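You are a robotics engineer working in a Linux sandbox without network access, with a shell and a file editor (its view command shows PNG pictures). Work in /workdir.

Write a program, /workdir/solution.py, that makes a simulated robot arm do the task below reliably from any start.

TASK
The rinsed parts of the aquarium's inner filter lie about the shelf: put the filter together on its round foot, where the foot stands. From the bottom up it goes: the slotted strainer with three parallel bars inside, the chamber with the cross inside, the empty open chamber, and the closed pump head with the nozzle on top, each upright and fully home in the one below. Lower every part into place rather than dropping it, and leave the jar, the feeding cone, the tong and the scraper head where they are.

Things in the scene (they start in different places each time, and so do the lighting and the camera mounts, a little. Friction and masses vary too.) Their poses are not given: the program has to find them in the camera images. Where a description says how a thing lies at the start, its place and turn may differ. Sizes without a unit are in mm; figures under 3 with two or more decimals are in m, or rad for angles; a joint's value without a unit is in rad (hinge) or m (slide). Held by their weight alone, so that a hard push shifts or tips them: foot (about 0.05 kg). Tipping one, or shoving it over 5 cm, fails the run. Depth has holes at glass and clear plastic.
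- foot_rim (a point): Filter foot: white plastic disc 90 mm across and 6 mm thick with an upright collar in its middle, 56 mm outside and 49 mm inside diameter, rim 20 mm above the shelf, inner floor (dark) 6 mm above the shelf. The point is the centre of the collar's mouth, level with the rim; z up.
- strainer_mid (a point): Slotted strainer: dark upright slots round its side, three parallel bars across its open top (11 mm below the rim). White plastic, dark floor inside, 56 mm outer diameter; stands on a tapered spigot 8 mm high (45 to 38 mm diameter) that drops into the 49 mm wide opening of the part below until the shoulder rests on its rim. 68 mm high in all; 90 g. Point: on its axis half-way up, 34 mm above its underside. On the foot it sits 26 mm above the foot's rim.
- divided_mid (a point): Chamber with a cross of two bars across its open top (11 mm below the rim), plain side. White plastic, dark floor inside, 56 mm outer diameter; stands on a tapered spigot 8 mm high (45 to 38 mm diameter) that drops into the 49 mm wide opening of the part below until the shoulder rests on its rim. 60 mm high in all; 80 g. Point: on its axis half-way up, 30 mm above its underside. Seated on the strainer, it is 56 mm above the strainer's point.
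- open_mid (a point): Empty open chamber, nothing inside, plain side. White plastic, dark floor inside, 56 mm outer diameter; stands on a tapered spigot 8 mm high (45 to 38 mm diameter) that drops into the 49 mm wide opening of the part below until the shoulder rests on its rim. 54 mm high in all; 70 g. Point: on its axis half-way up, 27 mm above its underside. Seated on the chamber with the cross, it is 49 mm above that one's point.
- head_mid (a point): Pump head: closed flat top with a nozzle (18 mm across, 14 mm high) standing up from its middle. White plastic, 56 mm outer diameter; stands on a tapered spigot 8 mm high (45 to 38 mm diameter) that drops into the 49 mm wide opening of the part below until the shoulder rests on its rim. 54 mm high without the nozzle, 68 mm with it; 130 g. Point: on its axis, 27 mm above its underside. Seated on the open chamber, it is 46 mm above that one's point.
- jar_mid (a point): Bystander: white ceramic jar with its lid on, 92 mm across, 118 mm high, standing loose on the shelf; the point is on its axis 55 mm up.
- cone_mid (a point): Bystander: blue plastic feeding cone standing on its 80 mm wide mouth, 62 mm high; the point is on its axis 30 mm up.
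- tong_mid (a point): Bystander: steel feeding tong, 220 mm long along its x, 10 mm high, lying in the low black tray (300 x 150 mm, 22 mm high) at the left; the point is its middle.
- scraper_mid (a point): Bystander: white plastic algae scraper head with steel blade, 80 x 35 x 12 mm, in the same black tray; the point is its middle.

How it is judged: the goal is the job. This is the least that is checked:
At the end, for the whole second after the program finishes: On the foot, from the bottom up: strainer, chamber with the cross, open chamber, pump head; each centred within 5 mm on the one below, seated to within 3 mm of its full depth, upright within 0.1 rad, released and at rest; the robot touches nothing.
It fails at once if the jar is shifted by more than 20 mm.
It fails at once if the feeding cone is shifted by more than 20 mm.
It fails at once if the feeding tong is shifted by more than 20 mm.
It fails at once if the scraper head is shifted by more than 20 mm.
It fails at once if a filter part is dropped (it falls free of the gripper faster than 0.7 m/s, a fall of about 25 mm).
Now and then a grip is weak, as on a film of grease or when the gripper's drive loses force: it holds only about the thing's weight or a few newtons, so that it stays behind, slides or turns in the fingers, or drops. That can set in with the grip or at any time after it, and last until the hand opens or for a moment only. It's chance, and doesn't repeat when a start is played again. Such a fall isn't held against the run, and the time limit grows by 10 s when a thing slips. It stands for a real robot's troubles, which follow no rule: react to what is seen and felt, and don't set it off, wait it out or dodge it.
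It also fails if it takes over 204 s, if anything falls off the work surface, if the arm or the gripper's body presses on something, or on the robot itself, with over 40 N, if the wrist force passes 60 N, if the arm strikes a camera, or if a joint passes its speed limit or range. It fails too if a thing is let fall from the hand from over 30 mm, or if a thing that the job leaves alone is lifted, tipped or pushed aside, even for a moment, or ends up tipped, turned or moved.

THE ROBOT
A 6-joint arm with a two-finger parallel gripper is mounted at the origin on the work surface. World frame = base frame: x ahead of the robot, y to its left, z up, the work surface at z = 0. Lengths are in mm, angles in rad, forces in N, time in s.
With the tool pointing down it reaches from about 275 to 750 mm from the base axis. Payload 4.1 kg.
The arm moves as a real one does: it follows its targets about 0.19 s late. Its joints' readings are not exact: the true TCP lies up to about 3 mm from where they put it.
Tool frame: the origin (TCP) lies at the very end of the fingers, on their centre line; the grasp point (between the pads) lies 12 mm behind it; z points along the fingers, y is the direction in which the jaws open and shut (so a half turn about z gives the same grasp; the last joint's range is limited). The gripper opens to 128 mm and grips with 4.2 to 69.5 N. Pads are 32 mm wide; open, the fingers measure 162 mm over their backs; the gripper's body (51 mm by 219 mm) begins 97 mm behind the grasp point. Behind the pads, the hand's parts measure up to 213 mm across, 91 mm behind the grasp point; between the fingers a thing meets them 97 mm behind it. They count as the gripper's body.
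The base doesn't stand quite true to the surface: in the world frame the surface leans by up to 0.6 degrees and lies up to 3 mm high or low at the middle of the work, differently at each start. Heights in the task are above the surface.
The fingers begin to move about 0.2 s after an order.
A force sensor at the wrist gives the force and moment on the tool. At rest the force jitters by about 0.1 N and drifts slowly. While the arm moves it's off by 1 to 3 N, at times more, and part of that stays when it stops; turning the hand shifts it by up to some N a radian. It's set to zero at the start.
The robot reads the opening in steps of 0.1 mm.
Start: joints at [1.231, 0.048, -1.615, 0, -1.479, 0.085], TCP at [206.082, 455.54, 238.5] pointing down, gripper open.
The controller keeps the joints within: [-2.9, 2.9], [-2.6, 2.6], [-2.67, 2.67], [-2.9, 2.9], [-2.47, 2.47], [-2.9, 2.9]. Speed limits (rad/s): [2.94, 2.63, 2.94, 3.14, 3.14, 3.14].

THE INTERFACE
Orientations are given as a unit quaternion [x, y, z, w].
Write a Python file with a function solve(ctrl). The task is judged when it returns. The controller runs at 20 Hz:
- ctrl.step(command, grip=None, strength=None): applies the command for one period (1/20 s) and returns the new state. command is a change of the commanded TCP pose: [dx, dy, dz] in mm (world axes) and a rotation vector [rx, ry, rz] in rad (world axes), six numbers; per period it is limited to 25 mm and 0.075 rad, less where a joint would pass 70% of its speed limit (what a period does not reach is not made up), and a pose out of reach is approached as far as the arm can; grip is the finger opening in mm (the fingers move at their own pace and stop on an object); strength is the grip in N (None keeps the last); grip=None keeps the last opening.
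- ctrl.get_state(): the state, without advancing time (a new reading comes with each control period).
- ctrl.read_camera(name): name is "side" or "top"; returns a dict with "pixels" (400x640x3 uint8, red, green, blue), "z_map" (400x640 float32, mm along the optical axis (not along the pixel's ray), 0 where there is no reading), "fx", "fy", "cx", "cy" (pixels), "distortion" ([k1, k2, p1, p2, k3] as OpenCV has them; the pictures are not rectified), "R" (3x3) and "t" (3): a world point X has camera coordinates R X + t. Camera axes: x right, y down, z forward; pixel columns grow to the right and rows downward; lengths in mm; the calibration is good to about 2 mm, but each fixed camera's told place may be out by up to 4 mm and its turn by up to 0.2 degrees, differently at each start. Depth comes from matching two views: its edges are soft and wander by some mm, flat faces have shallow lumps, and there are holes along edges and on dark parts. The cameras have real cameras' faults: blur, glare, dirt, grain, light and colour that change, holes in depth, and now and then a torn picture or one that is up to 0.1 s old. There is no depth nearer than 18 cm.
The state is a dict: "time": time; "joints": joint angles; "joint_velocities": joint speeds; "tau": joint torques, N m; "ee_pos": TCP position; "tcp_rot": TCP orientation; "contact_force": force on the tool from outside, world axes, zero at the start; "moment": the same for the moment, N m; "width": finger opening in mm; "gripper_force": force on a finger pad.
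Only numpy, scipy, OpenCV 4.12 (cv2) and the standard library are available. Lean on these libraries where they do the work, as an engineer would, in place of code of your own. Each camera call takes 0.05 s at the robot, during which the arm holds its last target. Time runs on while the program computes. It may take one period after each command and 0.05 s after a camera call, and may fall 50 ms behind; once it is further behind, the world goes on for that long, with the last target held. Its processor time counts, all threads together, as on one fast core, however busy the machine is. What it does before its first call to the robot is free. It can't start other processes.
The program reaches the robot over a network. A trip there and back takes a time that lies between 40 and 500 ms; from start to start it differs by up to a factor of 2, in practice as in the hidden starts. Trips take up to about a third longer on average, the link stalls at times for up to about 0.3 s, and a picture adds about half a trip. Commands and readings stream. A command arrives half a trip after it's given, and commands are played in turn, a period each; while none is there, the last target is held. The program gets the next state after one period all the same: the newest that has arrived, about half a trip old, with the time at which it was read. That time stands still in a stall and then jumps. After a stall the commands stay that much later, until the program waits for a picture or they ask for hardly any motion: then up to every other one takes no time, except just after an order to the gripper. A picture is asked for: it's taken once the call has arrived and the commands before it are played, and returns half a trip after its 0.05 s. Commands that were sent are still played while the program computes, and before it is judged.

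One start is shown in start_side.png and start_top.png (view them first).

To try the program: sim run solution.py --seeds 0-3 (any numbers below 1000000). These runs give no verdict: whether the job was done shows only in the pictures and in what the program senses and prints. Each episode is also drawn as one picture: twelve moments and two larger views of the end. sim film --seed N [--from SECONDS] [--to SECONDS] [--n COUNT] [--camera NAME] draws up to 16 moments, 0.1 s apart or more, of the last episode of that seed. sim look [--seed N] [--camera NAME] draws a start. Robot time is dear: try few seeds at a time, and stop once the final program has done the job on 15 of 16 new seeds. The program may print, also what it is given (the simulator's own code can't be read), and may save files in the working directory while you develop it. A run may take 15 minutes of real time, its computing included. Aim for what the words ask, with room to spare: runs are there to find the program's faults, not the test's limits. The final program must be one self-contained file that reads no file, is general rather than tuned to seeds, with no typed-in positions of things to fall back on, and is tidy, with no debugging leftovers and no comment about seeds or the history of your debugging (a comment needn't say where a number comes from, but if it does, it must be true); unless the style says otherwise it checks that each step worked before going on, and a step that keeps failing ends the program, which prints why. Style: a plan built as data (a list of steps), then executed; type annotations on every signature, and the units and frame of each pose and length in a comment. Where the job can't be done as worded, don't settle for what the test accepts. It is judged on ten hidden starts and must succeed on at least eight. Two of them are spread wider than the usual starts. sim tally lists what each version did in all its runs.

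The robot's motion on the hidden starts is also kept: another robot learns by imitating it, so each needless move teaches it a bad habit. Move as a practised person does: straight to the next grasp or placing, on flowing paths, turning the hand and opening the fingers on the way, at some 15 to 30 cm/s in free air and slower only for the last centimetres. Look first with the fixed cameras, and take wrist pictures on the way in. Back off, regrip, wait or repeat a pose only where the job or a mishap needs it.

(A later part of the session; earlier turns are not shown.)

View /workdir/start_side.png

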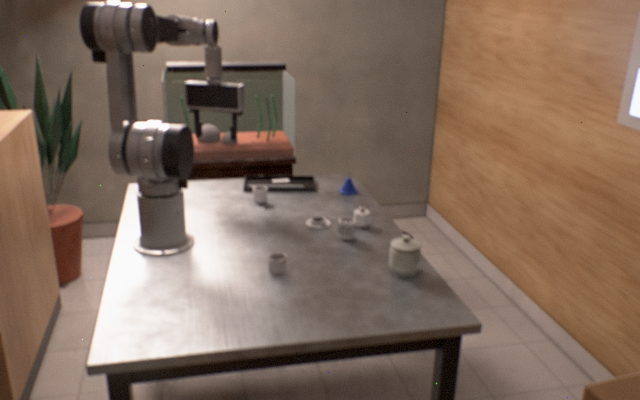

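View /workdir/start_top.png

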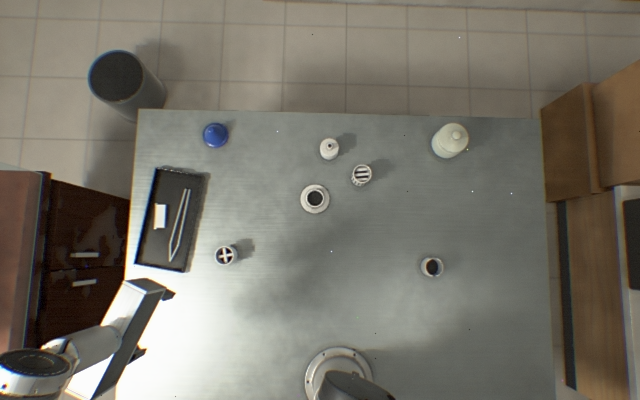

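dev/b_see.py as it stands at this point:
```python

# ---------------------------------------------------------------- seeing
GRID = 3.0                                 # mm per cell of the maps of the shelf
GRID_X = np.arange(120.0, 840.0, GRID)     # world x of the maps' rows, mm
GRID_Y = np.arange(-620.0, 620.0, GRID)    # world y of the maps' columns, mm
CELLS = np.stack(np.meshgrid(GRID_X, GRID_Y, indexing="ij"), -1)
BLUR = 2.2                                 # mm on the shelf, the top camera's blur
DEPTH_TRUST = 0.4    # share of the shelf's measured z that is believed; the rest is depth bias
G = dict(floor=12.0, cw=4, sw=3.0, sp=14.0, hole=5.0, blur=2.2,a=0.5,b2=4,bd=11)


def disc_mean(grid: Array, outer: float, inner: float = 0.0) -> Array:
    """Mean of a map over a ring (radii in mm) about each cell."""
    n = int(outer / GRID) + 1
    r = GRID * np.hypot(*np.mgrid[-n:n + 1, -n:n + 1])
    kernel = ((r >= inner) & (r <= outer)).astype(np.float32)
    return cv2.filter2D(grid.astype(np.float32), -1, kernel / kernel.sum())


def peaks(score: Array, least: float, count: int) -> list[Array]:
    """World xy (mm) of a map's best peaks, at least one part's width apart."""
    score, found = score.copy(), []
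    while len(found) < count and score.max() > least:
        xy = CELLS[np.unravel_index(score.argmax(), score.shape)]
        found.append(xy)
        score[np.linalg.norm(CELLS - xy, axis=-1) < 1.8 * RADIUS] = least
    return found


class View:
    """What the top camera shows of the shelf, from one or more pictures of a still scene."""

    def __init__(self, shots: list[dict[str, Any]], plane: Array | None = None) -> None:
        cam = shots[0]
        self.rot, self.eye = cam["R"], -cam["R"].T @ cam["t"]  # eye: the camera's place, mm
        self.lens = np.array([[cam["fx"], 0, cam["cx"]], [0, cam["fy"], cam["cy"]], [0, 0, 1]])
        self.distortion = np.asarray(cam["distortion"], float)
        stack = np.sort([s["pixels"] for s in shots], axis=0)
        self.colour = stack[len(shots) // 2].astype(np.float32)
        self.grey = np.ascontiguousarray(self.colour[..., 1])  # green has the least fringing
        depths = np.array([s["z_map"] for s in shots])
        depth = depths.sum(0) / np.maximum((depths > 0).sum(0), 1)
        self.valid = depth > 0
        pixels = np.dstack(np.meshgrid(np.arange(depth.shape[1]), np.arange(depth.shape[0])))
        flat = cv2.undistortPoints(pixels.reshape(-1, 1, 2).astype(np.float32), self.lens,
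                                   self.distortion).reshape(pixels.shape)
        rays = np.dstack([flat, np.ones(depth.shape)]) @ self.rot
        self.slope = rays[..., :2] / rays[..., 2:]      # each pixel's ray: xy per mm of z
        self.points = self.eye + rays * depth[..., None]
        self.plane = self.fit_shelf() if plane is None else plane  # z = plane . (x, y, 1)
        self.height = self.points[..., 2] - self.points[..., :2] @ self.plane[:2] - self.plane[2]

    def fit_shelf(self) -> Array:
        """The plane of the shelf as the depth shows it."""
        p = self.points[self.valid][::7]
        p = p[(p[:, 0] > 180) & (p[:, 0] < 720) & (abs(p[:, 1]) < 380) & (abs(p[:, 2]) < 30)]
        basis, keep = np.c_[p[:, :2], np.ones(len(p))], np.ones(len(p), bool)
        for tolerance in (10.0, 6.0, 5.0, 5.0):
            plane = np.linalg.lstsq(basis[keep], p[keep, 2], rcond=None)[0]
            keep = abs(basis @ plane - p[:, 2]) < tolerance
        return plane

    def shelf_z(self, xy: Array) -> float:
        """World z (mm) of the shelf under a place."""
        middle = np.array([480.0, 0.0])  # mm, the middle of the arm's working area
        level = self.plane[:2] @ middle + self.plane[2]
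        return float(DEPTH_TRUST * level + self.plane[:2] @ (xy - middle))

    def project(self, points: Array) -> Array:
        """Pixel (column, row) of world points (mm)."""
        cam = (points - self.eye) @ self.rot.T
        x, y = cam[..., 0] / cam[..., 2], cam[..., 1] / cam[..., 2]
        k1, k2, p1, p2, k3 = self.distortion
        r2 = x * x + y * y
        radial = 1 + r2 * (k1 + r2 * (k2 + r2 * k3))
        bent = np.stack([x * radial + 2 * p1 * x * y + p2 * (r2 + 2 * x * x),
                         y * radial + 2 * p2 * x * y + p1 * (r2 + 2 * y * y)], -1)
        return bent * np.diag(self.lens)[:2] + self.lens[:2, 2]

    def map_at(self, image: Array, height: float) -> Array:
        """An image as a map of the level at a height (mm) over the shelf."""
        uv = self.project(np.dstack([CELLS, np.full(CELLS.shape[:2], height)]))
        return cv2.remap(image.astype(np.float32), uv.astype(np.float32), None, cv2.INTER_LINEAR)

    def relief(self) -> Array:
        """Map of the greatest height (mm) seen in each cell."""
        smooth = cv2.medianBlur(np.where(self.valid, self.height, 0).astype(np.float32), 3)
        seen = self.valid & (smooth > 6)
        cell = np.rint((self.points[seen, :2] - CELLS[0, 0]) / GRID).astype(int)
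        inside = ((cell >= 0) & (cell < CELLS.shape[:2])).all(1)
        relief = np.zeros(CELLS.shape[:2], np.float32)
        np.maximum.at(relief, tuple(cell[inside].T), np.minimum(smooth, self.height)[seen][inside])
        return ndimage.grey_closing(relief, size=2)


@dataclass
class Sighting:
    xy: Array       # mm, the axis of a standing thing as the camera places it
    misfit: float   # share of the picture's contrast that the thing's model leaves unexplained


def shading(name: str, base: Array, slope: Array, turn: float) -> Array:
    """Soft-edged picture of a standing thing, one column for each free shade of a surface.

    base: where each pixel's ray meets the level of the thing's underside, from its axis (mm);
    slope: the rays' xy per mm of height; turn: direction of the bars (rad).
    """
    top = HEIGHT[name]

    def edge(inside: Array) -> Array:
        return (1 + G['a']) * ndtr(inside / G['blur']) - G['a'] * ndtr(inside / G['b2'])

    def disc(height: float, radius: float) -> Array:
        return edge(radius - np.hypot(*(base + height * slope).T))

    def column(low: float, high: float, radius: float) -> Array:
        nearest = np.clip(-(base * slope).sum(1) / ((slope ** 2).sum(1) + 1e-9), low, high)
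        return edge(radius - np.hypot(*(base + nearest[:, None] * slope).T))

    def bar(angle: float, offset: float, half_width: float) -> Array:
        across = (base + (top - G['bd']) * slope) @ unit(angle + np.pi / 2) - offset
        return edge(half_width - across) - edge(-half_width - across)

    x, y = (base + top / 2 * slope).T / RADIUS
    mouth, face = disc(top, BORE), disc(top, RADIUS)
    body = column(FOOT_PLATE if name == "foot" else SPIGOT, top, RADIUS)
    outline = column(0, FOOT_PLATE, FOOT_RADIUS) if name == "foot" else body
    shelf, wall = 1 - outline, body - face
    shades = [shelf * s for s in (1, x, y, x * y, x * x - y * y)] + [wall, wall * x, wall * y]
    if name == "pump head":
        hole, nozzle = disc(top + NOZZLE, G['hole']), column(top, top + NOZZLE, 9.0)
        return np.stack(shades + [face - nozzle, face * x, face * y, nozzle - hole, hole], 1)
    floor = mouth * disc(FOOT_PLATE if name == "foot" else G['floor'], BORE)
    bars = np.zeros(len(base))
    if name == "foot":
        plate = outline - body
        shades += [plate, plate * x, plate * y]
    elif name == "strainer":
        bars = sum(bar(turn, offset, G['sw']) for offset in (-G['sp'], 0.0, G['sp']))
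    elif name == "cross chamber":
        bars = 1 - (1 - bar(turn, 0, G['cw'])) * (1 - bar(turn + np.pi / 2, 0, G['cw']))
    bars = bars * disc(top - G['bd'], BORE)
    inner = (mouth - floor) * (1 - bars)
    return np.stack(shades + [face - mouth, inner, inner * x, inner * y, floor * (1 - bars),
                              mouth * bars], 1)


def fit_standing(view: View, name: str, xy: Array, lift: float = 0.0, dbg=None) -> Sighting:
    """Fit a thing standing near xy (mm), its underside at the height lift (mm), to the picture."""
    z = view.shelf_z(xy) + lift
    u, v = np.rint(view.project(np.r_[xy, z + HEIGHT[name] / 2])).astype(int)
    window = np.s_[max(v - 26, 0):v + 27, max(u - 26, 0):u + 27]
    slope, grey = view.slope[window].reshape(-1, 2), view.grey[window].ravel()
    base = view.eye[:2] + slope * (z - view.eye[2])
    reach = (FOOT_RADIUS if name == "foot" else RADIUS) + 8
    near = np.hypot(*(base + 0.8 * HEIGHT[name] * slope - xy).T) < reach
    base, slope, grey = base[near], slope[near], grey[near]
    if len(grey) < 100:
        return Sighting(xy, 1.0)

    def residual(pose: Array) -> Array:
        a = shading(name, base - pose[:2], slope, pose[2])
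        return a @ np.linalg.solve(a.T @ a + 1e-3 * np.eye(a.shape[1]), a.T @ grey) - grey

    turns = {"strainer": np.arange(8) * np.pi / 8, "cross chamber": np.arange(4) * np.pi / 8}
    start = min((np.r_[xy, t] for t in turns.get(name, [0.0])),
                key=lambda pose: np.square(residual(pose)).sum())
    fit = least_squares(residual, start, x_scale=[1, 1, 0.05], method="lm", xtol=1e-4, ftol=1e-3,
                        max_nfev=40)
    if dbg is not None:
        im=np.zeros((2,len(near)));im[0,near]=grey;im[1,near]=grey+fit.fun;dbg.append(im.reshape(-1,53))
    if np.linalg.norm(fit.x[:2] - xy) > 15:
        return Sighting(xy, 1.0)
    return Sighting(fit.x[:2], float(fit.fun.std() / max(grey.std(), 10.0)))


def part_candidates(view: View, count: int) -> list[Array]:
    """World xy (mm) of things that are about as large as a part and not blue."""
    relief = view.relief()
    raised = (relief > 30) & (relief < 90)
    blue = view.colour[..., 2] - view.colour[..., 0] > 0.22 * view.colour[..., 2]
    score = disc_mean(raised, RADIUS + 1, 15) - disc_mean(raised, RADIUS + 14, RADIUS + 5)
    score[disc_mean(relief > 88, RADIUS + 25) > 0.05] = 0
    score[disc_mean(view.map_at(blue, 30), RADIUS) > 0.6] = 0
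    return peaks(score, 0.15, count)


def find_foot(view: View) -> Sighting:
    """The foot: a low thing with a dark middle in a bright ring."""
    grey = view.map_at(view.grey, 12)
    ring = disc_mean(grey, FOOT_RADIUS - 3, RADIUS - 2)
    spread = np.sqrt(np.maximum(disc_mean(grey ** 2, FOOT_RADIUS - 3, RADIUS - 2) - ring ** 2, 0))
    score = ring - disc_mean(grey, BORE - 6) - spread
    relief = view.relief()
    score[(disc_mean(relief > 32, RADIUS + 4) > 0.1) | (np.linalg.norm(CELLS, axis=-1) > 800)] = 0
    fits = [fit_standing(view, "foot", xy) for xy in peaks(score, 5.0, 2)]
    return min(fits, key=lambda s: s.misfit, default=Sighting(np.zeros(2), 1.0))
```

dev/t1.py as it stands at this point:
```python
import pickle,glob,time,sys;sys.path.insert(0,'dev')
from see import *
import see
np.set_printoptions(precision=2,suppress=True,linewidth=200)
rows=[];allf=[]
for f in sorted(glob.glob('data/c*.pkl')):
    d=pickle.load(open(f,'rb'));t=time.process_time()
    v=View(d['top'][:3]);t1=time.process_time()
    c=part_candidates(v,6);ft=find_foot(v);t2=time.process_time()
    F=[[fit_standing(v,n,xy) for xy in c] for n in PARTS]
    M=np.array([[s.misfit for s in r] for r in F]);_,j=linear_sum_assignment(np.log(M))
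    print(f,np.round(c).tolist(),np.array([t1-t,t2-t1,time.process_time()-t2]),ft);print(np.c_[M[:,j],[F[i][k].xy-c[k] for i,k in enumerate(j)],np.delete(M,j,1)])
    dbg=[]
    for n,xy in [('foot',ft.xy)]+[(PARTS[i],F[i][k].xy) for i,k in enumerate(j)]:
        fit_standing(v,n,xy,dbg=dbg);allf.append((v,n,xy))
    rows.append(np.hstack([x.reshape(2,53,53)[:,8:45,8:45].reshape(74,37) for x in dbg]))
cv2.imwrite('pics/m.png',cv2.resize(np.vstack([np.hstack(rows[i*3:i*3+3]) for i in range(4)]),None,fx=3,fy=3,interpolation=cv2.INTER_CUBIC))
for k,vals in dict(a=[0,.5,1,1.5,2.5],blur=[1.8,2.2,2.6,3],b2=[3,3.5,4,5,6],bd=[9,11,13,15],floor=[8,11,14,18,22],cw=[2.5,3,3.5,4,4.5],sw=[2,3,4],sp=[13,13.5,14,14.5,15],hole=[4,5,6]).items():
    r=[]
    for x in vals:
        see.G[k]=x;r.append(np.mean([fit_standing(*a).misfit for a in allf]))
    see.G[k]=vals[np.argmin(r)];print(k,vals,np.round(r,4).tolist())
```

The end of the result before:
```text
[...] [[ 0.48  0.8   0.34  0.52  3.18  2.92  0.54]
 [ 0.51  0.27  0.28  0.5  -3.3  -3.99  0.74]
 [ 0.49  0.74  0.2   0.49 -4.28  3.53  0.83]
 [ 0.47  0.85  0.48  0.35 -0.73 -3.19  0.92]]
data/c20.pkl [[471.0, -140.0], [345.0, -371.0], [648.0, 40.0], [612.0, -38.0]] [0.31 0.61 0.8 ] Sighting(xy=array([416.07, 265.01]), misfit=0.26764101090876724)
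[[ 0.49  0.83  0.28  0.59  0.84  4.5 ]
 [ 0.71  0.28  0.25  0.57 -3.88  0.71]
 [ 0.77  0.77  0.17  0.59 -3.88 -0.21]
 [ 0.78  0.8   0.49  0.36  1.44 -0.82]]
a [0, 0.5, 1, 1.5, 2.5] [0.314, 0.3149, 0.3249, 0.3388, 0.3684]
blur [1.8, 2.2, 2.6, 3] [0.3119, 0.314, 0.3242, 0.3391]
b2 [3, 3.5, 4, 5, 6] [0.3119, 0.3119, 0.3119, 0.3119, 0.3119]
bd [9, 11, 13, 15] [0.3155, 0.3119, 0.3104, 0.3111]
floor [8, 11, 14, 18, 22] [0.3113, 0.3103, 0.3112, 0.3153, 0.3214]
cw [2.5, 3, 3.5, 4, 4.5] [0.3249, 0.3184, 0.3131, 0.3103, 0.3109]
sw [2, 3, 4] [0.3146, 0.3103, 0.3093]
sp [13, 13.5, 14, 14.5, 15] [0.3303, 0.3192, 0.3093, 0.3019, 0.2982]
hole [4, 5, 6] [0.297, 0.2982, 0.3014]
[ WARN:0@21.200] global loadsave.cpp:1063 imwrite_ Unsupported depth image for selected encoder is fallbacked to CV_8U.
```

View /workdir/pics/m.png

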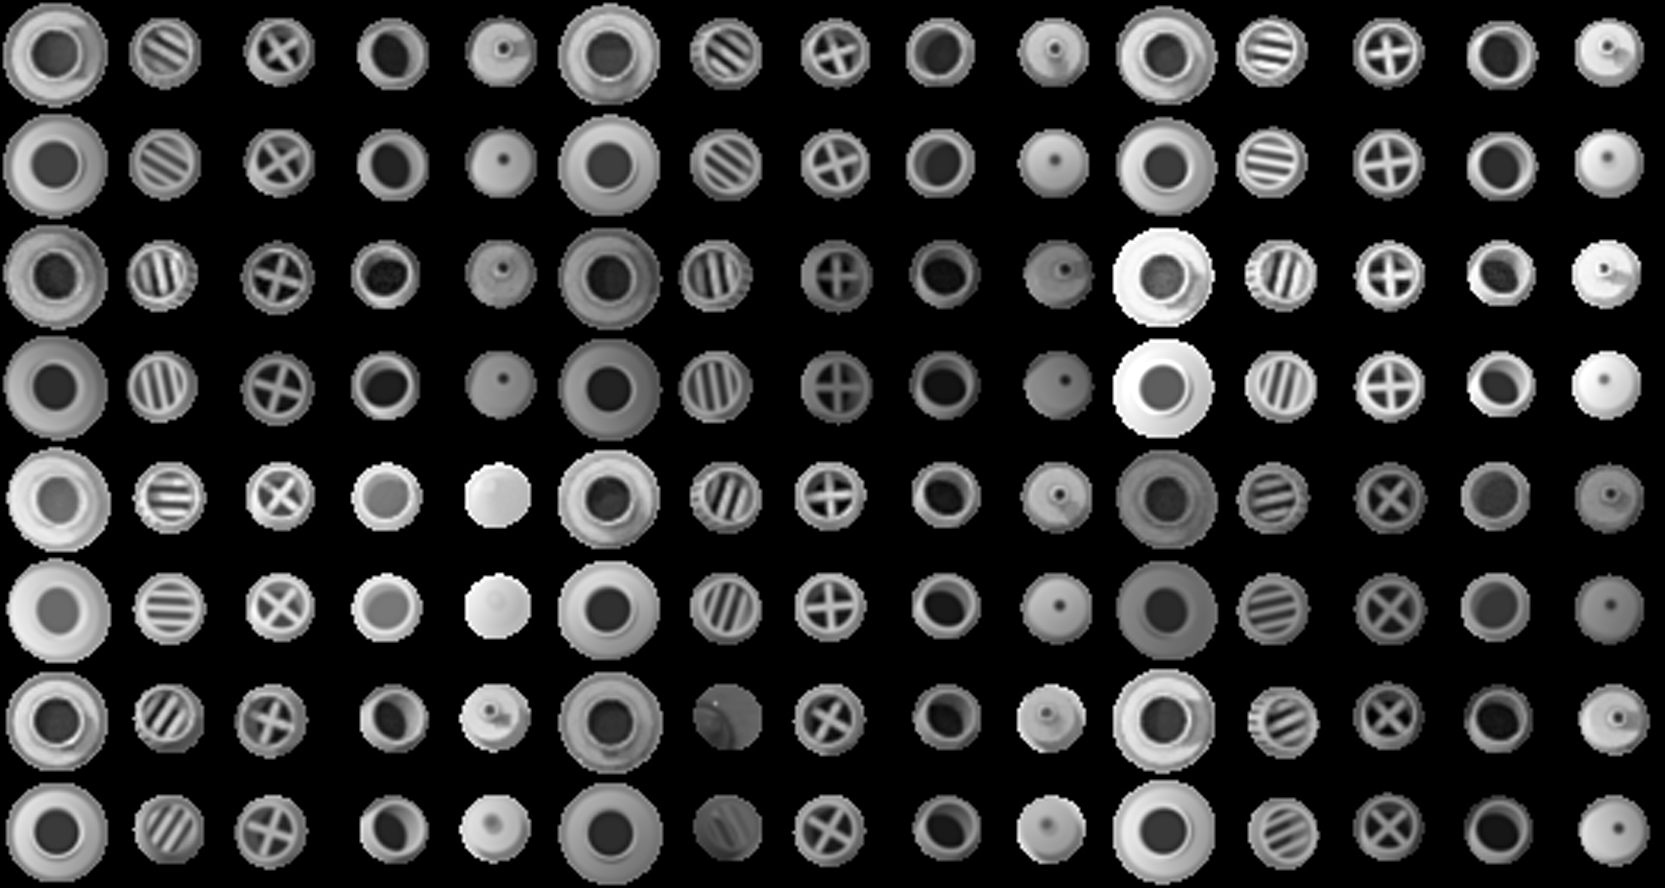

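```bash
cd /workdir; python3 - <<'E'
s=open('dev/b_see.py').read()
s=s.replace("(1 + G['a']) * ndtr(inside / G['blur']) - G['a'] * ndtr(inside / G['b2'])","ndtr(inside / G['blur'])")
s=s.replace("sw=3.0, sp=14.0, hole=5.0, blur=2.2,a=0.5,b2=4,bd=11","sw=4.0, sp=15.0, hole=4.5, blur=2.0,bd=12")
s=s.replace("""    start = min((np.r_[xy, t] for t in turns.get(name, [0.0])),
                key=lambda pose: np.square(residual(pose)).sum())
""","""    shifts = (-5.0, 0.0, 5.0) if name == "strainer" else (0.0,)  # mm across the bars
    start = min((np.r_[xy + s * unit(t + np.pi / 2), t] for t in turns.get(name, [0.0])
                 for s in shifts), key=lambda pose: np.square(residual(pose)).sum())
""")
s=s.replace("""    return Sighting(fit.x[:2], float(fit.fun.std() / max(grey.std(), 10.0)))""","""    plain = shading(name, base - fit.x[:2], slope, 0.0)[:, :OUTSIDE_SHADES]
    plain = np.c_[plain, np.ones(len(grey))]
    contrast = (plain @ np.linalg.lstsq(plain, grey, rcond=None)[0] - grey).std()
    return Sighting(fit.x[:2], float(fit.fun.std() / max(contrast, 4.0)))""")
s=s.replace("G = dict","OUTSIDE_SHADES = 8   # shading()'s first columns: the shelf and the outer wall\nG = dict")
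s=s.replace("    return peaks(score, 0.15, count)","    print(np.round([score[tuple(np.rint((p-CELLS[0,0])/GRID).astype(int))] for p in peaks(score, 0.15, count)],2))\n    return peaks(score, 0.15, count)")
s=s.replace("raised = (relief > 30)","raised = (relief > 33)")
open('dev/b_see.py','w').write(s)
s=open('dev/t1.py').read()
s=s.replace("a=[0,.5,1,1.5,2.5],blur=[1.8,2.2,2.6,3],b2=[3,3.5,4,5,6],","blur=[1.6,1.8,2,2.2],").replace("sp=[13,13.5,14,14.5,15]","sp=[14.5,15,15.5,16,16.5]").replace("sw=[2,3,4]","sw=[3,3.5,4,4.5]")
open('dev/t1.py','w').write(s)
E
cat dev/a_head.py dev/b_see.py > dev/see.py;OMP_NUM_THREADS=1 python3 dev/t1.py
```

```text
[0.88 0.83 0.63 0.29]
data/c00.pkl [[552.0, 52.0], [525.0, -38.0], [636.0, -113.0], [468.0, -248.0]] [0.33 0.69 0.65] Sighting(xy=array([463.23, 210.05]), misfit=0.3017051646966709)
[[ 0.44  0.81  0.42  0.9  -2.74  2.24]
 [ 0.76  0.35  0.32  0.87  0.32  0.63]
 [ 0.84  0.85  0.2   0.9   1.72  1.05]
 [ 0.9   0.91  0.59  0.56 -0.91 -0.32]]
[0.97 0.86 0.7  0.27]
data/c01.pkl [[396.0, -185.0], [537.0, -8.0], [546.0, -170.0], [477.0, 376.0]] [0.4  0.59 0.62] Sighting(xy=array([498.64, 194.65]), misfit=0.29260182890367364)
[[ 0.43  0.82  0.29  0.87 -0.83  0.49]
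 [ 0.79  0.33  0.25  0.83  1.66  4.76]
 [ 0.86  0.85  0.21  0.86  2.82 -3.67]
 [ 0.9   0.92  0.63  0.54 -0.45  1.89]]
[0.85 0.84 0.49 0.18]
data/c05.pkl [[660.0, 139.0], [549.0, 271.0], [477.0, -17.0], [465.0, -173.0]] [0.19 0.62 0.53] Sighting(xy=array([ 635.51, -184.21]), misfit=0.25604436604828973)
[[ 0.32  0.82  0.35  0.83 -2.66 -4.15]
 [ 0.85  0.31  0.28  0.83 -0.32 -0.46]
 [ 0.88  0.84  0.19  0.83 -1.76  2.7 ]
 [ 0.98  0.95  0.63  0.57 -2.5  -1.4 ]]
[0.92 0.91 0.32 0.23]
data/c06.pkl [[513.0, 388.0], [651.0, -74.0], [432.0, 91.0], [636.0, 190.0]] [0.44 0.65 0.68] Sighting(xy=array([ 417.72, -326.08]), misfit=0.2669766256096883)
[[ 0.47  0.82  0.35  0.9  -0.31  1.37]
 [ 0.86  0.28  0.26  0.89 -3.49  0.19]
 [ 0.88  0.86  0.2   0.91  0.45 -0.28]
 [ 0.92  0.95  0.62  0.54 -0.26  0.87]]
[0.93 0.91 0.75 0.23]
data/c08.pkl [[474.0, 358.0], [606.0, -239.0], [354.0, -296.0], [642.0, 4.0]] [0.21 0.43 0.31] Sighting(xy=array([473.06, -98.29]), misfit=0.25686742199871043)
[[ 0.45  0.78  0.35  0.79 -2.3  -2.73]
 [ 0.77  0.36  0.29  0.78  1.27  3.14]
 [ 0.85  0.84  0.2   0.86  1.7   1.59]
 [ 0.89  0.9   0.64  0.51 -1.85  2.14]]
[0.94 0.92 0.46 0.35]
data/c09.pkl [[627.0, 193.0], [420.0, -254.0], [534.0, -80.0], [681.0, -203.0]] [0.19 0.37 0.28] Sighting(xy=array([532.55, 327.91]), misfit=0.2993102040053355)
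[[ 0.71  0.81  0.43  0.84 -1.57 -4.68]
 [ 0.71  0.34  0.27  0.86 -2.4  -1.4 ]
 [ 0.85  0.84  0.2   0.89 -1.27  1.47]
 [ 0.89  0.9   0.57  0.65  1.86 -2.52]]
[0.9  0.79 0.65 0.4 ]
data/c11.pkl [[561.0, 16.0], [429.0, -59.0], [603.0, -68.0], [741.0, 349.0]] [0.18 0.36 0.44] Sighting(xy=array([ 371.12, -405.29]), misfit=0.2550753653940935)
[[ 0.71  0.81  0.87  1.    4.51  2.54]
 [ 0.86  0.31  0.85  1.   -0.48  2.55]
 [ 0.89  0.86  0.89  1.   -0.38 -0.91]
 [ 0.9   0.95  0.54  0.33 -6.84 -3.02]]
[0.96 0.83 0.58 0.32 0.16]
data/c12.pkl [[450.0, -191.0], [477.0, -32.0], [585.0, 175.0], [654.0, -113.0], [750.0, 370.0]] [0.18 0.39 0.48] Sighting(xy=array([580.23, 273.83]), misfit=0.2802784198086613)
[[ 0.48  0.81  0.35  0.9  -1.28  2.13  1.  ]
 [ 0.76  0.29  0.27  0.87 -0.56  0.94  0.73]
 [ 0.85  0.86  0.2   0.91  0.24  1.39  0.53]
 [ 0.89  0.89  0.58  0.55  2.05 -2.34  1.  ]]
[0.96 0.86 0.44 0.25 0.18]
data/c13.pkl [[444.0, 217.0], [582.0, -23.0], [423.0, -86.0], [585.0, 238.0], [714.0, -368.0]] [0.18 0.37 0.46] Sighting(xy=array([ 532.06, -353.82]), misfit=0.26566761622492435)
[[ 0.37  0.82  0.24  0.63 -0.52 -2.18  0.89]
 [ 0.81  0.31  0.22  0.61 -0.04  2.72  0.88]
 [ 0.87  0.87  0.21  0.56 -0.56  0.59  0.89]
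 [ 0.91  0.92  0.58  0.55  0.1   0.82  0.58]]
[0.92 0.89 0.69 0.46]
data/c14.pkl [[519.0, -191.0], [657.0, 274.0], [363.0, 412.0], [600.0, -350.0]] [0.19 0.37 0.29] Sighting(xy=array([538.69,  48.41]), misfit=0.2950708358487624)
[[ 0.41  0.82  0.44  0.83 -1.89  5.67]
 [ 0.79  0.34  0.31  0.81  2.36 -1.64]
 [ 0.87  0.87  0.14  0.85 -4.05 -0.75]
 [ 0.92  0.93  0.56  0.64 -2.45 -3.24]]
[0.92 0.92 0.6  0.41 0.22]
data/c15.pkl [[498.0, -314.0], [612.0, 256.0], [405.0, 256.0], [678.0, -200.0], [696.0, -371.0]] [0.21 0.4  0.43] Sighting(xy=array([428.06,  27.97]), misfit=0.273342772065524)
[[ 0.5   0.82  0.4   0.82 -1.12  3.53  0.69]
 [ 0.78  0.31  0.3   0.8  -0.26 -3.9   0.74]
 [ 0.89  0.86  0.22  0.82 -4.33  3.65  0.67]
 [ 0.92  0.9   0.58  0.57 -0.83 -0.18  0.66]]
[0.89 0.82 0.57 0.21]
data/c20.pkl [[345.0, -371.0], [471.0, -140.0], [648.0, 40.0], [609.0, -38.0]] [0.16 0.37 0.25] Sighting(xy=array([415.96, 264.54]), misfit=0.27807418964501857)
[[ 0.75  0.81  0.35  0.88 -5.66  1.29]
 [ 0.75  0.29  0.28  0.89 -3.76  0.7 ]
 [ 0.82  0.87  0.2   0.92 -0.94 -0.14]
 [ 0.86  0.94  0.65  0.58  1.38 -0.81]]
blur [1.6, 1.8, 2, 2.2] [0.3818, 0.3799, 0.381, 0.3849]
bd [9, 11, 13, 15] [0.3848, 0.3809, 0.3745, 0.3714]
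floor [8, 11, 14, 18, 22] [0.3727, 0.3713, 0.3722, 0.3764, 0.3829]
cw [2.5, 3, 3.5, 4, 4.5] [0.3879, 0.3807, 0.3747, 0.3713, 0.3718]
sw [3, 3.5, 4, 4.5] [0.3754, 0.3725, 0.3713, 0.3722]
sp [14.5, 15, 15.5, 16, 16.5] [0.3755, 0.3713, 0.3716, 0.3756, 0.3777]
hole [4, 5, 6] [0.371, 0.3725, 0.3767]
[ WARN:0@15.944] global loadsave.cpp:1063 imwrite_ Unsupported depth image for selected encoder is fallbacked to CV_8U.
```

```bash
cd /workdir; python3 - <<'E'
s=open('dev/b_see.py').read()
s=s.replace("bd=12","bd=14").replace("blur=2.0","blur=1.9").replace("sp=15.0","sp=15.2")
s=s.replace('np.arange(8) * np.pi / 8, "cross','np.arange(14) * np.pi / 14, "cross').replace("(-5.0, 0.0, 5.0)","(-6.0, -3.0, 0.0, 3.0, 6.0)")
a=s.index("def part_candidates");b=s.index("def find_foot")
s=s[:a]+'''def part_candidates(view: View) -> list[Array]:
    """World xy (mm) of things that are about as large as a part and not blue."""
    level = 45.0  # mm, about where the parts' tops are
    seen = view.map_at(view.valid, level)
    height = view.map_at(np.where(view.valid, np.clip(view.height, 0, 45), 0), level)
    inside = disc_mean(height, RADIUS + 1) / (disc_mean(seen, RADIUS + 1) + 0.05)
    around = disc_mean(height, RADIUS + 14, RADIUS + 6)
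    score = inside - around
    blue = view.map_at(np.log((view.colour[..., 2] + 1) / (view.colour[..., 0] + 1)), level)
    score[disc_mean(view.relief > 88, RADIUS + 25) > 0.05] = 0
    blue = disc_mean(blue, RADIUS - 8) - np.median(blue[abs(height) < 8])
    print([(round(float(score[i]),1),round(float(blue[i]),2)) for i in [tuple(np.rint((p-CELLS[0,0])/GRID).astype(int)) for p in peaks(score, 6, 7)]])
    return [xy for xy in peaks(score, 11.0, 7) if blue[cell_of(xy)] < 0.25]


'''+s[b:]
s=s.replace("def peaks(",'''def cell_of(xy: Array) -> tuple[Array, Array]:
    """Map index of world xy (mm); places off the map give its edge."""
    cell = np.clip(np.rint((xy - CELLS[0, 0]) / GRID).astype(int), 0, np.array(CELLS.shape[:2]) - 1)
    return cell[..., 0], cell[..., 1]


def peaks(''')
s=s.replace("def relief(self)","def map_relief(self)").replace("    relief = view.relief()\n","").replace("disc_mean(relief > 32","disc_mean(view.relief > 32")
s=s.replace("- self.plane[2]\n\n","- self.plane[2]\n        self.relief = self.map_relief()\n\n",1)
open('dev/b_see.py','w').write(s)
s=open('dev/t1.py').read()
s=s.replace("part_candidates(v,6)","part_candidates(v)")
s=s[:s.index("for k,vals")]
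open('dev/t1.py','w').write(s)
E
cat dev/a_head.py dev/b_see.py > dev/see.py;OMP_NUM_THREADS=1 python3 dev/t1.py
```

```text
[(37.7, -0.06), (35.4, -0.02), (29.2, -0.08), (25.9, 0.86), (24.0, -0.1), (21.4, -0.04), (13.5, 0.01)]
data/c00.pkl [[525.0, -38.0], [552.0, 55.0], [636.0, -113.0], [261.0, 514.0], [468.0, -245.0], [285.0, 577.0]] [0.24 0.65 1.03] Sighting(xy=array([463.28, 210.09]), misfit=0.3002748883367277)
[[ 0.44  0.8   0.42  0.9  -2.59 -0.87  0.94  0.69]
 [ 0.76  0.35  0.31  0.88  0.58  0.44  0.82  0.77]
 [ 0.84  0.85  0.19  0.9   1.72 -2.03  0.77  0.79]
 [ 0.9   0.91  0.58  0.56 -0.93 -0.3   0.56  0.87]]
[(37.8, -0.06), (33.2, -0.06), (30.9, -0.06), (27.4, 0.88), (21.9, -0.13), (20.2, 0.03), (12.9, -0.0)]
data/c01.pkl [[537.0, -5.0], [396.0, -185.0], [546.0, -164.0], [255.0, 520.0], [480.0, 373.0], [282.0, 568.0]] [0.24 0.5  0.7 ] Sighting(xy=array([498.71, 194.7 ]), misfit=0.29165957277947224)
[[ 0.43  0.81  0.29  0.84 -0.68  0.27  0.86  0.89]
 [ 0.79  0.32  0.25  0.69  1.81 -1.5   0.83  0.91]
 [ 0.86  0.86  0.21  0.76 -0.23 -0.61  0.86  0.94]
 [ 0.9   0.92  0.63  0.52  2.99  9.7   0.54  0.78]]
[(37.3, -0.03), (33.9, -0.02), (29.2, 0.01), (28.0, 0.84), (21.1, -0.01), (19.0, 0.08), (12.3, -0.05)]
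data/c05.pkl [[657.0, 139.0], [549.0, 271.0], [474.0, -17.0], [258.0, 517.0], [462.0, -170.0], [162.0, 577.0]] [0.17 0.43 1.29] Sighting(xy=array([ 635.53, -184.22]), misfit=0.25403492879034006)
[[ 0.31  0.81  0.34  0.88 -2.43 -4.15  0.83  0.89]
 [ 0.85  0.3   0.29  0.77  2.86 -0.55  0.82  0.89]
 [ 0.88  0.85  0.19  0.86  1.28 -0.33  0.84  0.9 ]
 [ 0.98  0.94  0.64  0.55  4.08  9.34  0.57  0.79]]
[(38.5, -0.05), (32.4, -0.08), (28.1, 0.85), (27.8, -0.09), (22.3, -0.04), (21.3, -0.1), (13.8, 0.03)]
data/c06.pkl [[651.0, -74.0], [516.0, 391.0], [429.0, 91.0], [243.0, 514.0], [636.0, 187.0], [264.0, 574.0]] [0.25 0.73 1.5 ] Sighting(xy=array([ 417.73, -326.08]), misfit=0.26499774133257675)
[[ 0.49  0.82  0.32  0.9  -3.42 -1.23  0.98  0.79]
 [ 0.8   0.27  0.26  0.9  -0.4   0.25  0.98  0.74]
 [ 0.87  0.85  0.2   0.91  0.47  2.8   0.83  0.77]
 [ 0.93  0.95  0.62  0.53 -0.28  0.87  0.99  0.76]]
[(37.1, -0.14), (33.2, -0.19), (31.8, -0.23), (27.5, 0.81), (20.4, -0.2), (20.4, -0.1), (13.5, 0.02)]
data/c08.pkl [[606.0, -236.0], [474.0, 355.0], [354.0, -293.0], [642.0, 4.0], [252.0, 514.0], [276.0, 574.0]] [0.23 0.76 1.17] Sighting(xy=array([473.05, -98.26]), misfit=0.2548603515520159)
[[ 0.46  0.77  0.35  0.8  -2.4   0.63  0.99  0.82]
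 [ 0.77  0.36  0.29  0.81  1.25 -0.33  0.99  0.72]
 [ 0.86  0.84  0.2   0.9   1.71  1.57  0.99  0.84]
 [ 0.88  0.9   0.64  0.51 -1.84 -1.02  0.99  0.69]]
[(37.6, 0.0), (35.3, -0.05), (29.6, -0.09), (27.8, 0.77), (22.0, -0.06), (21.9, -0.02), (13.1, -0.0)]
data/c09.pkl [[627.0, 190.0], [420.0, -251.0], [531.0, -80.0], [675.0, -200.0], [264.0, 517.0], [291.0, 580.0]] [0.19 0.41 1.2 ] Sighting(xy=array([532.62, 327.98]), misfit=0.30050360523397457)
[[ 0.48  0.79  0.37  0.85 -2.07 -0.24  0.87  0.91]
 [ 0.72  0.33  0.26  0.87  0.76 -1.54  0.87  0.82]
 [ 0.86  0.84  0.19  0.89  4.78 -1.53  0.93  0.86]
 [ 0.92  0.93  0.55  0.66  1.97  0.57  0.87  0.7 ]]
[(38.5, -0.06), (31.4, -0.03), (30.3, -0.05), (27.9, 0.27), (20.0, 0.18), (18.8, 0.06), (11.6, 0.06)]
data/c11.pkl [[561.0, 16.0], [426.0, -56.0], [603.0, -65.0], [567.0, 184.0], [252.0, 514.0], [279.0, 559.0]] [0.3  0.63 1.4 ] Sighting(xy=array([ 371.12, -405.31]), misfit=0.25189473008233093)
[[ 0.43  0.82  0.27  0.87  0.55  0.93  0.91  0.54]
 [ 0.86  0.31  0.23  0.86 -0.22 -0.63  0.77  0.55]
 [ 0.89  0.85  0.21  0.89  3.09  3.39  0.78  0.57]
 [ 0.9   0.95  0.67  0.54 -0.46 -1.93  0.82  1.  ]]
[(37.4, -0.05), (34.6, -0.02), (29.9, -0.16), (25.1, 0.56), (21.5, -0.1), (18.9, -0.18), (13.1, -0.0)]
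data/c12.pkl [[477.0, -32.0], [450.0, -191.0], [585.0, 175.0], [651.0, -113.0], [261.0, 514.0], [285.0, 574.0]] [0.24 0.6  1.24] Sighting(xy=array([580.3 , 273.89]), misfit=0.279406335360096)
[[ 0.47  0.8   0.35  0.77 -1.35  1.86  0.91  0.96]
 [ 0.75  0.29  0.27  0.76 -0.32  1.04  0.87  0.9 ]
 [ 0.84  0.85  0.2   0.75  3.29  1.39  0.91  0.9 ]
 [ 0.89  0.89  0.57  0.49  3.34  5.5   0.54  0.92]]
[(38.1, -0.04), (33.0, -0.0), (29.0, -0.02), (28.0, 0.8), (22.2, -0.0), (20.1, 0.16), (13.6, 0.02)]
data/c13.pkl [[582.0, -20.0], [444.0, 217.0], [423.0, -83.0], [252.0, 520.0], [582.0, 238.0], [273.0, 580.0]] [0.25 0.56 1.04] Sighting(xy=array([ 532.06, -353.82]), misfit=0.2630677256841633)
[[ 0.36  0.82  0.24  0.88 -0.4  -2.12  0.84  0.87]
 [ 0.81  0.3   0.22  0.87 -0.01 -0.45  0.85  0.83]
 [ 0.87  0.87  0.21  0.89  2.45  0.6   0.87  0.8 ]
 [ 0.91  0.93  0.58  0.57  1.   -0.64  0.7   0.69]]
[(37.6, -0.03), (34.5, -0.03), (30.0, -0.05), (26.7, 0.45), (21.8, -0.04), (20.0, -0.07), (12.8, 0.0)]
data/c14.pkl [[657.0, 271.0], [519.0, -188.0], [363.0, 409.0], [597.0, -350.0], [249.0, 517.0], [267.0, 565.0]] [0.26 0.67 1.32] Sighting(xy=array([538.77,  48.43]), misfit=0.2928135165894691)
[[ 0.4   0.81  0.43  0.84 -1.92  2.49  0.82  0.79]
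 [ 0.79  0.34  0.31  0.83  2.38  1.71  0.82  0.73]
 [ 0.87  0.87  0.15  0.86 -0.96 -0.79  0.85  0.74]
 [ 0.93  0.91  0.57  0.57  6.06  4.14  0.65  1.  ]]
[(38.2, -0.04), (32.5, -0.05), (28.8, -0.11), (26.4, 0.94), (22.2, -0.11), (21.0, -0.11), (14.3, 0.01)]
data/c15.pkl [[609.0, 256.0], [498.0, -311.0], [405.0, 253.0], [672.0, -194.0], [258.0, 523.0], [285.0, 580.0]] [0.22 0.65 1.4 ] Sighting(xy=array([428.14,  27.96]), misfit=0.27195533764318147)
[[ 0.49  0.82  0.39  0.78 -1.2   0.25  0.81  0.84]
 [ 0.78  0.31  0.29  0.75 -0.18 -0.67  0.8   0.83]
 [ 0.89  0.86  0.21  0.81  1.69 -2.38  0.82  0.82]
 [ 0.93  0.9   0.57  0.54  9.69  1.04  0.59  0.84]]
[(38.4, -0.06), (32.4, -0.01), (29.2, 0.03), (28.6, 0.84), (18.6, 0.04), (18.6, -0.05), (11.2, 0.06)]
data/c20.pkl [[471.0, -140.0], [345.0, -374.0], [645.0, 40.0], [609.0, -38.0], [258.0, 514.0], [276.0, 562.0]] [0.31 0.71 1.25] Sighting(xy=array([415.99, 264.64]), misfit=0.27793921367952523)
[[ 0.42  0.81  0.35  0.88  0.55  7.31  0.95  0.91]
 [ 0.74  0.29  0.28  0.89 -0.45  0.65  0.97  0.9 ]
 [ 0.81  0.87  0.2   0.93 -0.92 -0.16  0.98  0.91]
 [ 0.86  0.94  0.65  0.58  1.38 -0.8   0.95  0.9 ]]
[ WARN:0@27.355] global loadsave.cpp:1063 imwrite_ Unsupported depth image for selected encoder is fallbacked to CV_8U.
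```

```bash
cd /workdir; python3 - <<'E'
s=open('dev/b_see.py').read()
a=s.index("def part_candidates");b=s.index("def find_foot")
s=s[:a]+'''def part_candidates(view: View) -> list[Array]:
    """World xy (mm) of things that are about as large as a part, the blue cone left out."""
    level = 45.0  # mm, about where the parts' tops are
    seen = view.map_at(view.valid, level)
    height = view.map_at(np.where(view.valid, view.height, 0), level)

    def mean(grid: Array, outer: float, inner: float = 0.0) -> Array:
        return disc_mean(grid, outer, inner) / (disc_mean(seen, outer, inner) + 0.05)

    body = np.clip(height, 0, level)
    score = mean(body, RADIUS + 1) - disc_mean(body, RADIUS + 14, RADIUS + 6)
    score[disc_mean(height > 88, RADIUS + 8) > 0.12] = 0
    blue = view.map_at(np.log((view.colour[..., 2] + 1) / (view.colour[..., 0] + 1)), level)
    blue = disc_mean(blue, RADIUS - 8) - np.median(blue[abs(height) < 8])
    pointed = mean(height, 12) - mean(height, RADIUS, 18)
    cone = (blue > 0.4) | ((blue > 0.12) & (pointed > 8))
    return [xy for xy in peaks(score, 12.0, 7) if not cone[cell_of(xy)]]


'''+s[b:]
s+='''

def find_parts(view: View, names: list[str], places: list[Array]) -> dict[str, Sighting]:
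    """Share the candidate places (world xy, mm) out among the named standing parts."""
    if not places:
        return {}
    fits = [[fit_standing(view, name, xy) for xy in places] for name in names]
    rows, columns = linear_sum_assignment(np.log([[s.misfit for s in row] for row in fits]))
    return {names[r]: fits[r][c] for r, c in zip(rows, columns)
            if fits[r][c].misfit < WORST_FIT[names[r]]}
'''
s=s.replace("G = dict",'WORST_FIT = {"foot": 0.55, "strainer": 0.68, "cross chamber": 0.58, "open chamber": 0.45,\n             "pump head": 0.78}  # the largest misfit that is accepted\nG = dict')
open('dev/b_see.py','w').write(s)
E
cat > dev/c_arm.py <<'E'


# ---------------------------------------------------------------- moving
PERIOD = 0.05        # s
SPEED = 280.0        # mm/s in free air
ACCELERATION = 700.0  # mm/s^2
TURN_RATE = 1.2      # rad/s
ROUNDING = 35.0      # mm before and after a corner over which it is rounded


def pointing_down(yaw: float) -> Rotation:
    """Tool orientation with the fingers down and the tool's x at yaw (rad) from the world's."""
    return Rotation.from_euler("xz", [np.pi, yaw])


def rounded(corners: list[Array]) -> Array:
    """Points (mm), 1 mm apart at most, along a polyline with its corners rounded."""
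    kept = [corners[0]]
    for corner in corners[1:-1]:
        if min(np.linalg.norm(corner - kept[-1]), np.linalg.norm(corner - corners[-1])) > 2:
            kept.append(corner)
    kept.append(corners[-1])
    points, t = [kept[0][None]], np.linspace(0, 1, 80)[:, None]
    for before, corner, after in zip(kept, kept[1:], kept[2:]):
        a, b = (corner + (end - corner) * min(0.5, ROUNDING / np.linalg.norm(end - corner))
                for end in (before, after))
        points.append((1 - t) ** 2 * a + 2 * t * (1 - t) * corner + t ** 2 * b)
    points = np.vstack(points + [kept[-1][None]])
    along = np.r_[0, np.cumsum(np.linalg.norm(np.diff(points, axis=0), axis=1))]
    even = np.linspace(0, along[-1], int(along[-1]) + 5)
    return np.stack([np.interp(even, along, axis) for axis in points.T], 1)


def trajectory(corners: list[Array], start: Rotation, end: Rotation,
               end_speed: float = 0.0) -> list[tuple[Array, Rotation]]:
    """One TCP pose (mm) per period along the corners; the hand turns while it travels sideways."""
    path = rounded(corners)
    step = max(np.linalg.norm(path[1] - path[0]), 1e-6)
    sideways = np.r_[0, np.cumsum(np.linalg.norm(np.diff(path[:, :2], axis=0), axis=1) + 1e-6)]
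    share = sideways / sideways[-1]
    share = share * share * (3 - 2 * share)
    turn = (end * start.inv()).as_rotvec()
    bend = np.linalg.norm(np.gradient(np.gradient(path, axis=0), axis=0), axis=1) / step ** 2
    speed = np.minimum(SPEED, np.sqrt(1.5 * ACCELERATION / (bend + 1e-9)))
    speed = np.minimum(speed, TURN_RATE * step / (np.linalg.norm(turn) * np.gradient(share) + 1e-9))
    speed[0], speed[-1] = 0.0, end_speed
    gain = 2 * ACCELERATION * step * np.arange(len(path))
    squared = np.minimum.accumulate(speed ** 2 - gain) + gain
    squared = np.minimum.accumulate((squared + gain)[::-1])[::-1] - gain
    speed = np.sqrt(np.maximum(squared, 0))
    times = np.r_[0, np.cumsum(2 * step / (speed[1:] + speed[:-1] + 1e-9))]
    ticks = np.linspace(0, times[-1], int(times[-1] / PERIOD) + 2)[1:]
    places = np.stack([np.interp(ticks, times, axis) for axis in path.T], 1)
    return [(place, Rotation.from_rotvec(turn * s) * start)
            for place, s in zip(places, np.interp(ticks, times, share))]

E
cat > dev/x1.py <<'E'
import pickle
np.set_printoptions(precision=2,suppress=True,linewidth=200)
class A:
    def __init__(s,c):
        s.c=c;s.s=c.get_state();s.p=s.s['ee_pos'].copy();s.r=Rotation.from_quat(s.s['tcp_rot']);s.log=[];s.tag='';s.g=None;s.pics=[]
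    def step(s,p=None,r=None,grip=None,st=None):
        p=s.p if p is None else p;r=s.r if r is None else r
        s.s=s.c.step(np.r_[p-s.p,(r*s.r.inv()).as_rotvec()],grip,st);s.p=p.copy();s.r=r
        if grip is not None:s.g=grip
        s.log.append(dict(s.s,cmd=s.p,tag=s.tag,g=s.g))
    def go(s,cs,r,ve=0,grip=None):
        for p,q in trajectory([s.p]+cs,s.r,r,ve): s.step(p,q,grip)
    def wait(s,n):
        for i in range(n):s.step()
    def pic(s,t):
        s.pics.append((t,s.c.read_camera('top'),s.c.read_camera('side'),s.c.get_state()))
def solve(ctrl):
    a=A(ctrl);shots=[ctrl.read_camera('top') for i in range(3)];v=View(shots)
    ft=find_foot(v);ps=find_parts(v,list(PARTS),part_candidates(v));print(ft,ps,ctrl.get_state()['time'])
    lv=20.
    try:
      for k,n in enumerate(PARTS):
        xy=ps[n].xy;R=pointing_down(0.0 if n!='pump head' else 0.3);z=v.shelf_z(xy)+22
        if n=='strainer':R=pointing_down(0.9)
        a.tag=n+' go';up=max(lv+30,100);a.go([np.r_[a.p[:2],max(a.p[2],up)],np.r_[xy,up],np.r_[xy,z]],R,0,80)
        a.tag=n+' wait';a.wait(12);a.pic(n)
        a.tag=n+' close'
        for w in np.arange(80,50,-1.0 if k%2==0 else -2.):a.step(grip=w,st=12)
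        a.wait(12)
        zs=v.shelf_z(ft.xy)+lv-8+22
        a.tag=n+' carry';up=max(zs+55,115);a.go([np.r_[xy,up],np.r_[ft.xy,up],np.r_[ft.xy,zs+14]],R)
        a.tag=n+' hover';a.wait(12);a.pic(n+'h');f0=a.s['contact_force']
        a.tag=n+' down'
        while a.p[2]>zs-6 and (a.s['contact_force']-f0)[2]<4: a.step(a.p-[0,0,0.4])
        a.tag=n+' hold';a.wait(12);print(n,zs,a.p,a.s['ee_pos'],a.s['contact_force']-f0)
        a.tag=n+' open';a.step(grip=80);a.wait(14);lv+=HEIGHT[n]-8
      a.tag='out';a.go([a.p+[0,0,90],np.r_[ft.xy+[-100,200],320]],a.r);a.wait(8);a.pic('end')
    finally:
      pickle.dump((shots,a.log,a.pics),open('/workdir/data/x1.pkl','wb'))
E
cat dev/a_head.py dev/b_see.py dev/c_arm.py dev/x1.py > dev/run.py; sim run dev/run.py --seeds 1
```

```text
seed 1: ran (54.72 s, 0.38 s of it while the program computed)
  peaks (forces smoothed over 0.04 s; joint_speed as a share of its limit): {'wrist_N': 20.98, 'joint_speed': 0.35}
  printed:
    Sighting(xy=array([498.71, 194.71]), misfit=0.2920178609841378) {'strainer': Sighting(xy=array([ 395.31, -184.71]), misfit=0.4294845380513158), 'cross chamber': Sighting(xy=array([ 547.8 , -165.46]), misfit=0.3251085553845429), 'open chamber': Sighting(xy=array([479.78, 372.43]), misfit=0.21212598881757067), 'pump head': Sighting(xy=array([536.55,  -6.09]), misfit=0.5354088926360745)} 1.6667
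    strainer 32.99122053778815 [498.71 194.71  34.59] [500.92 195.75  37.41] [-0.1  -0.29 21.78]
    cross chamber 92.99122053778815 [498.71 194.71  97.79] [498.75 194.02  98.06] [ -2.51  -0.77 -10.19]
    open chamber 144.99122053778817 [498.71 194.71 151.79] [498.56 195.12 151.83] [ -0.89  -1.92 -10.86]
    pump head 190.99122053778817 [498.71 194.71 199.79] [500.24 196.05 202.5 ] [-0.74  2.47 18.34]
seed 1 drawn, picture: /workdir/pics/film_13_1.png
1 run
```

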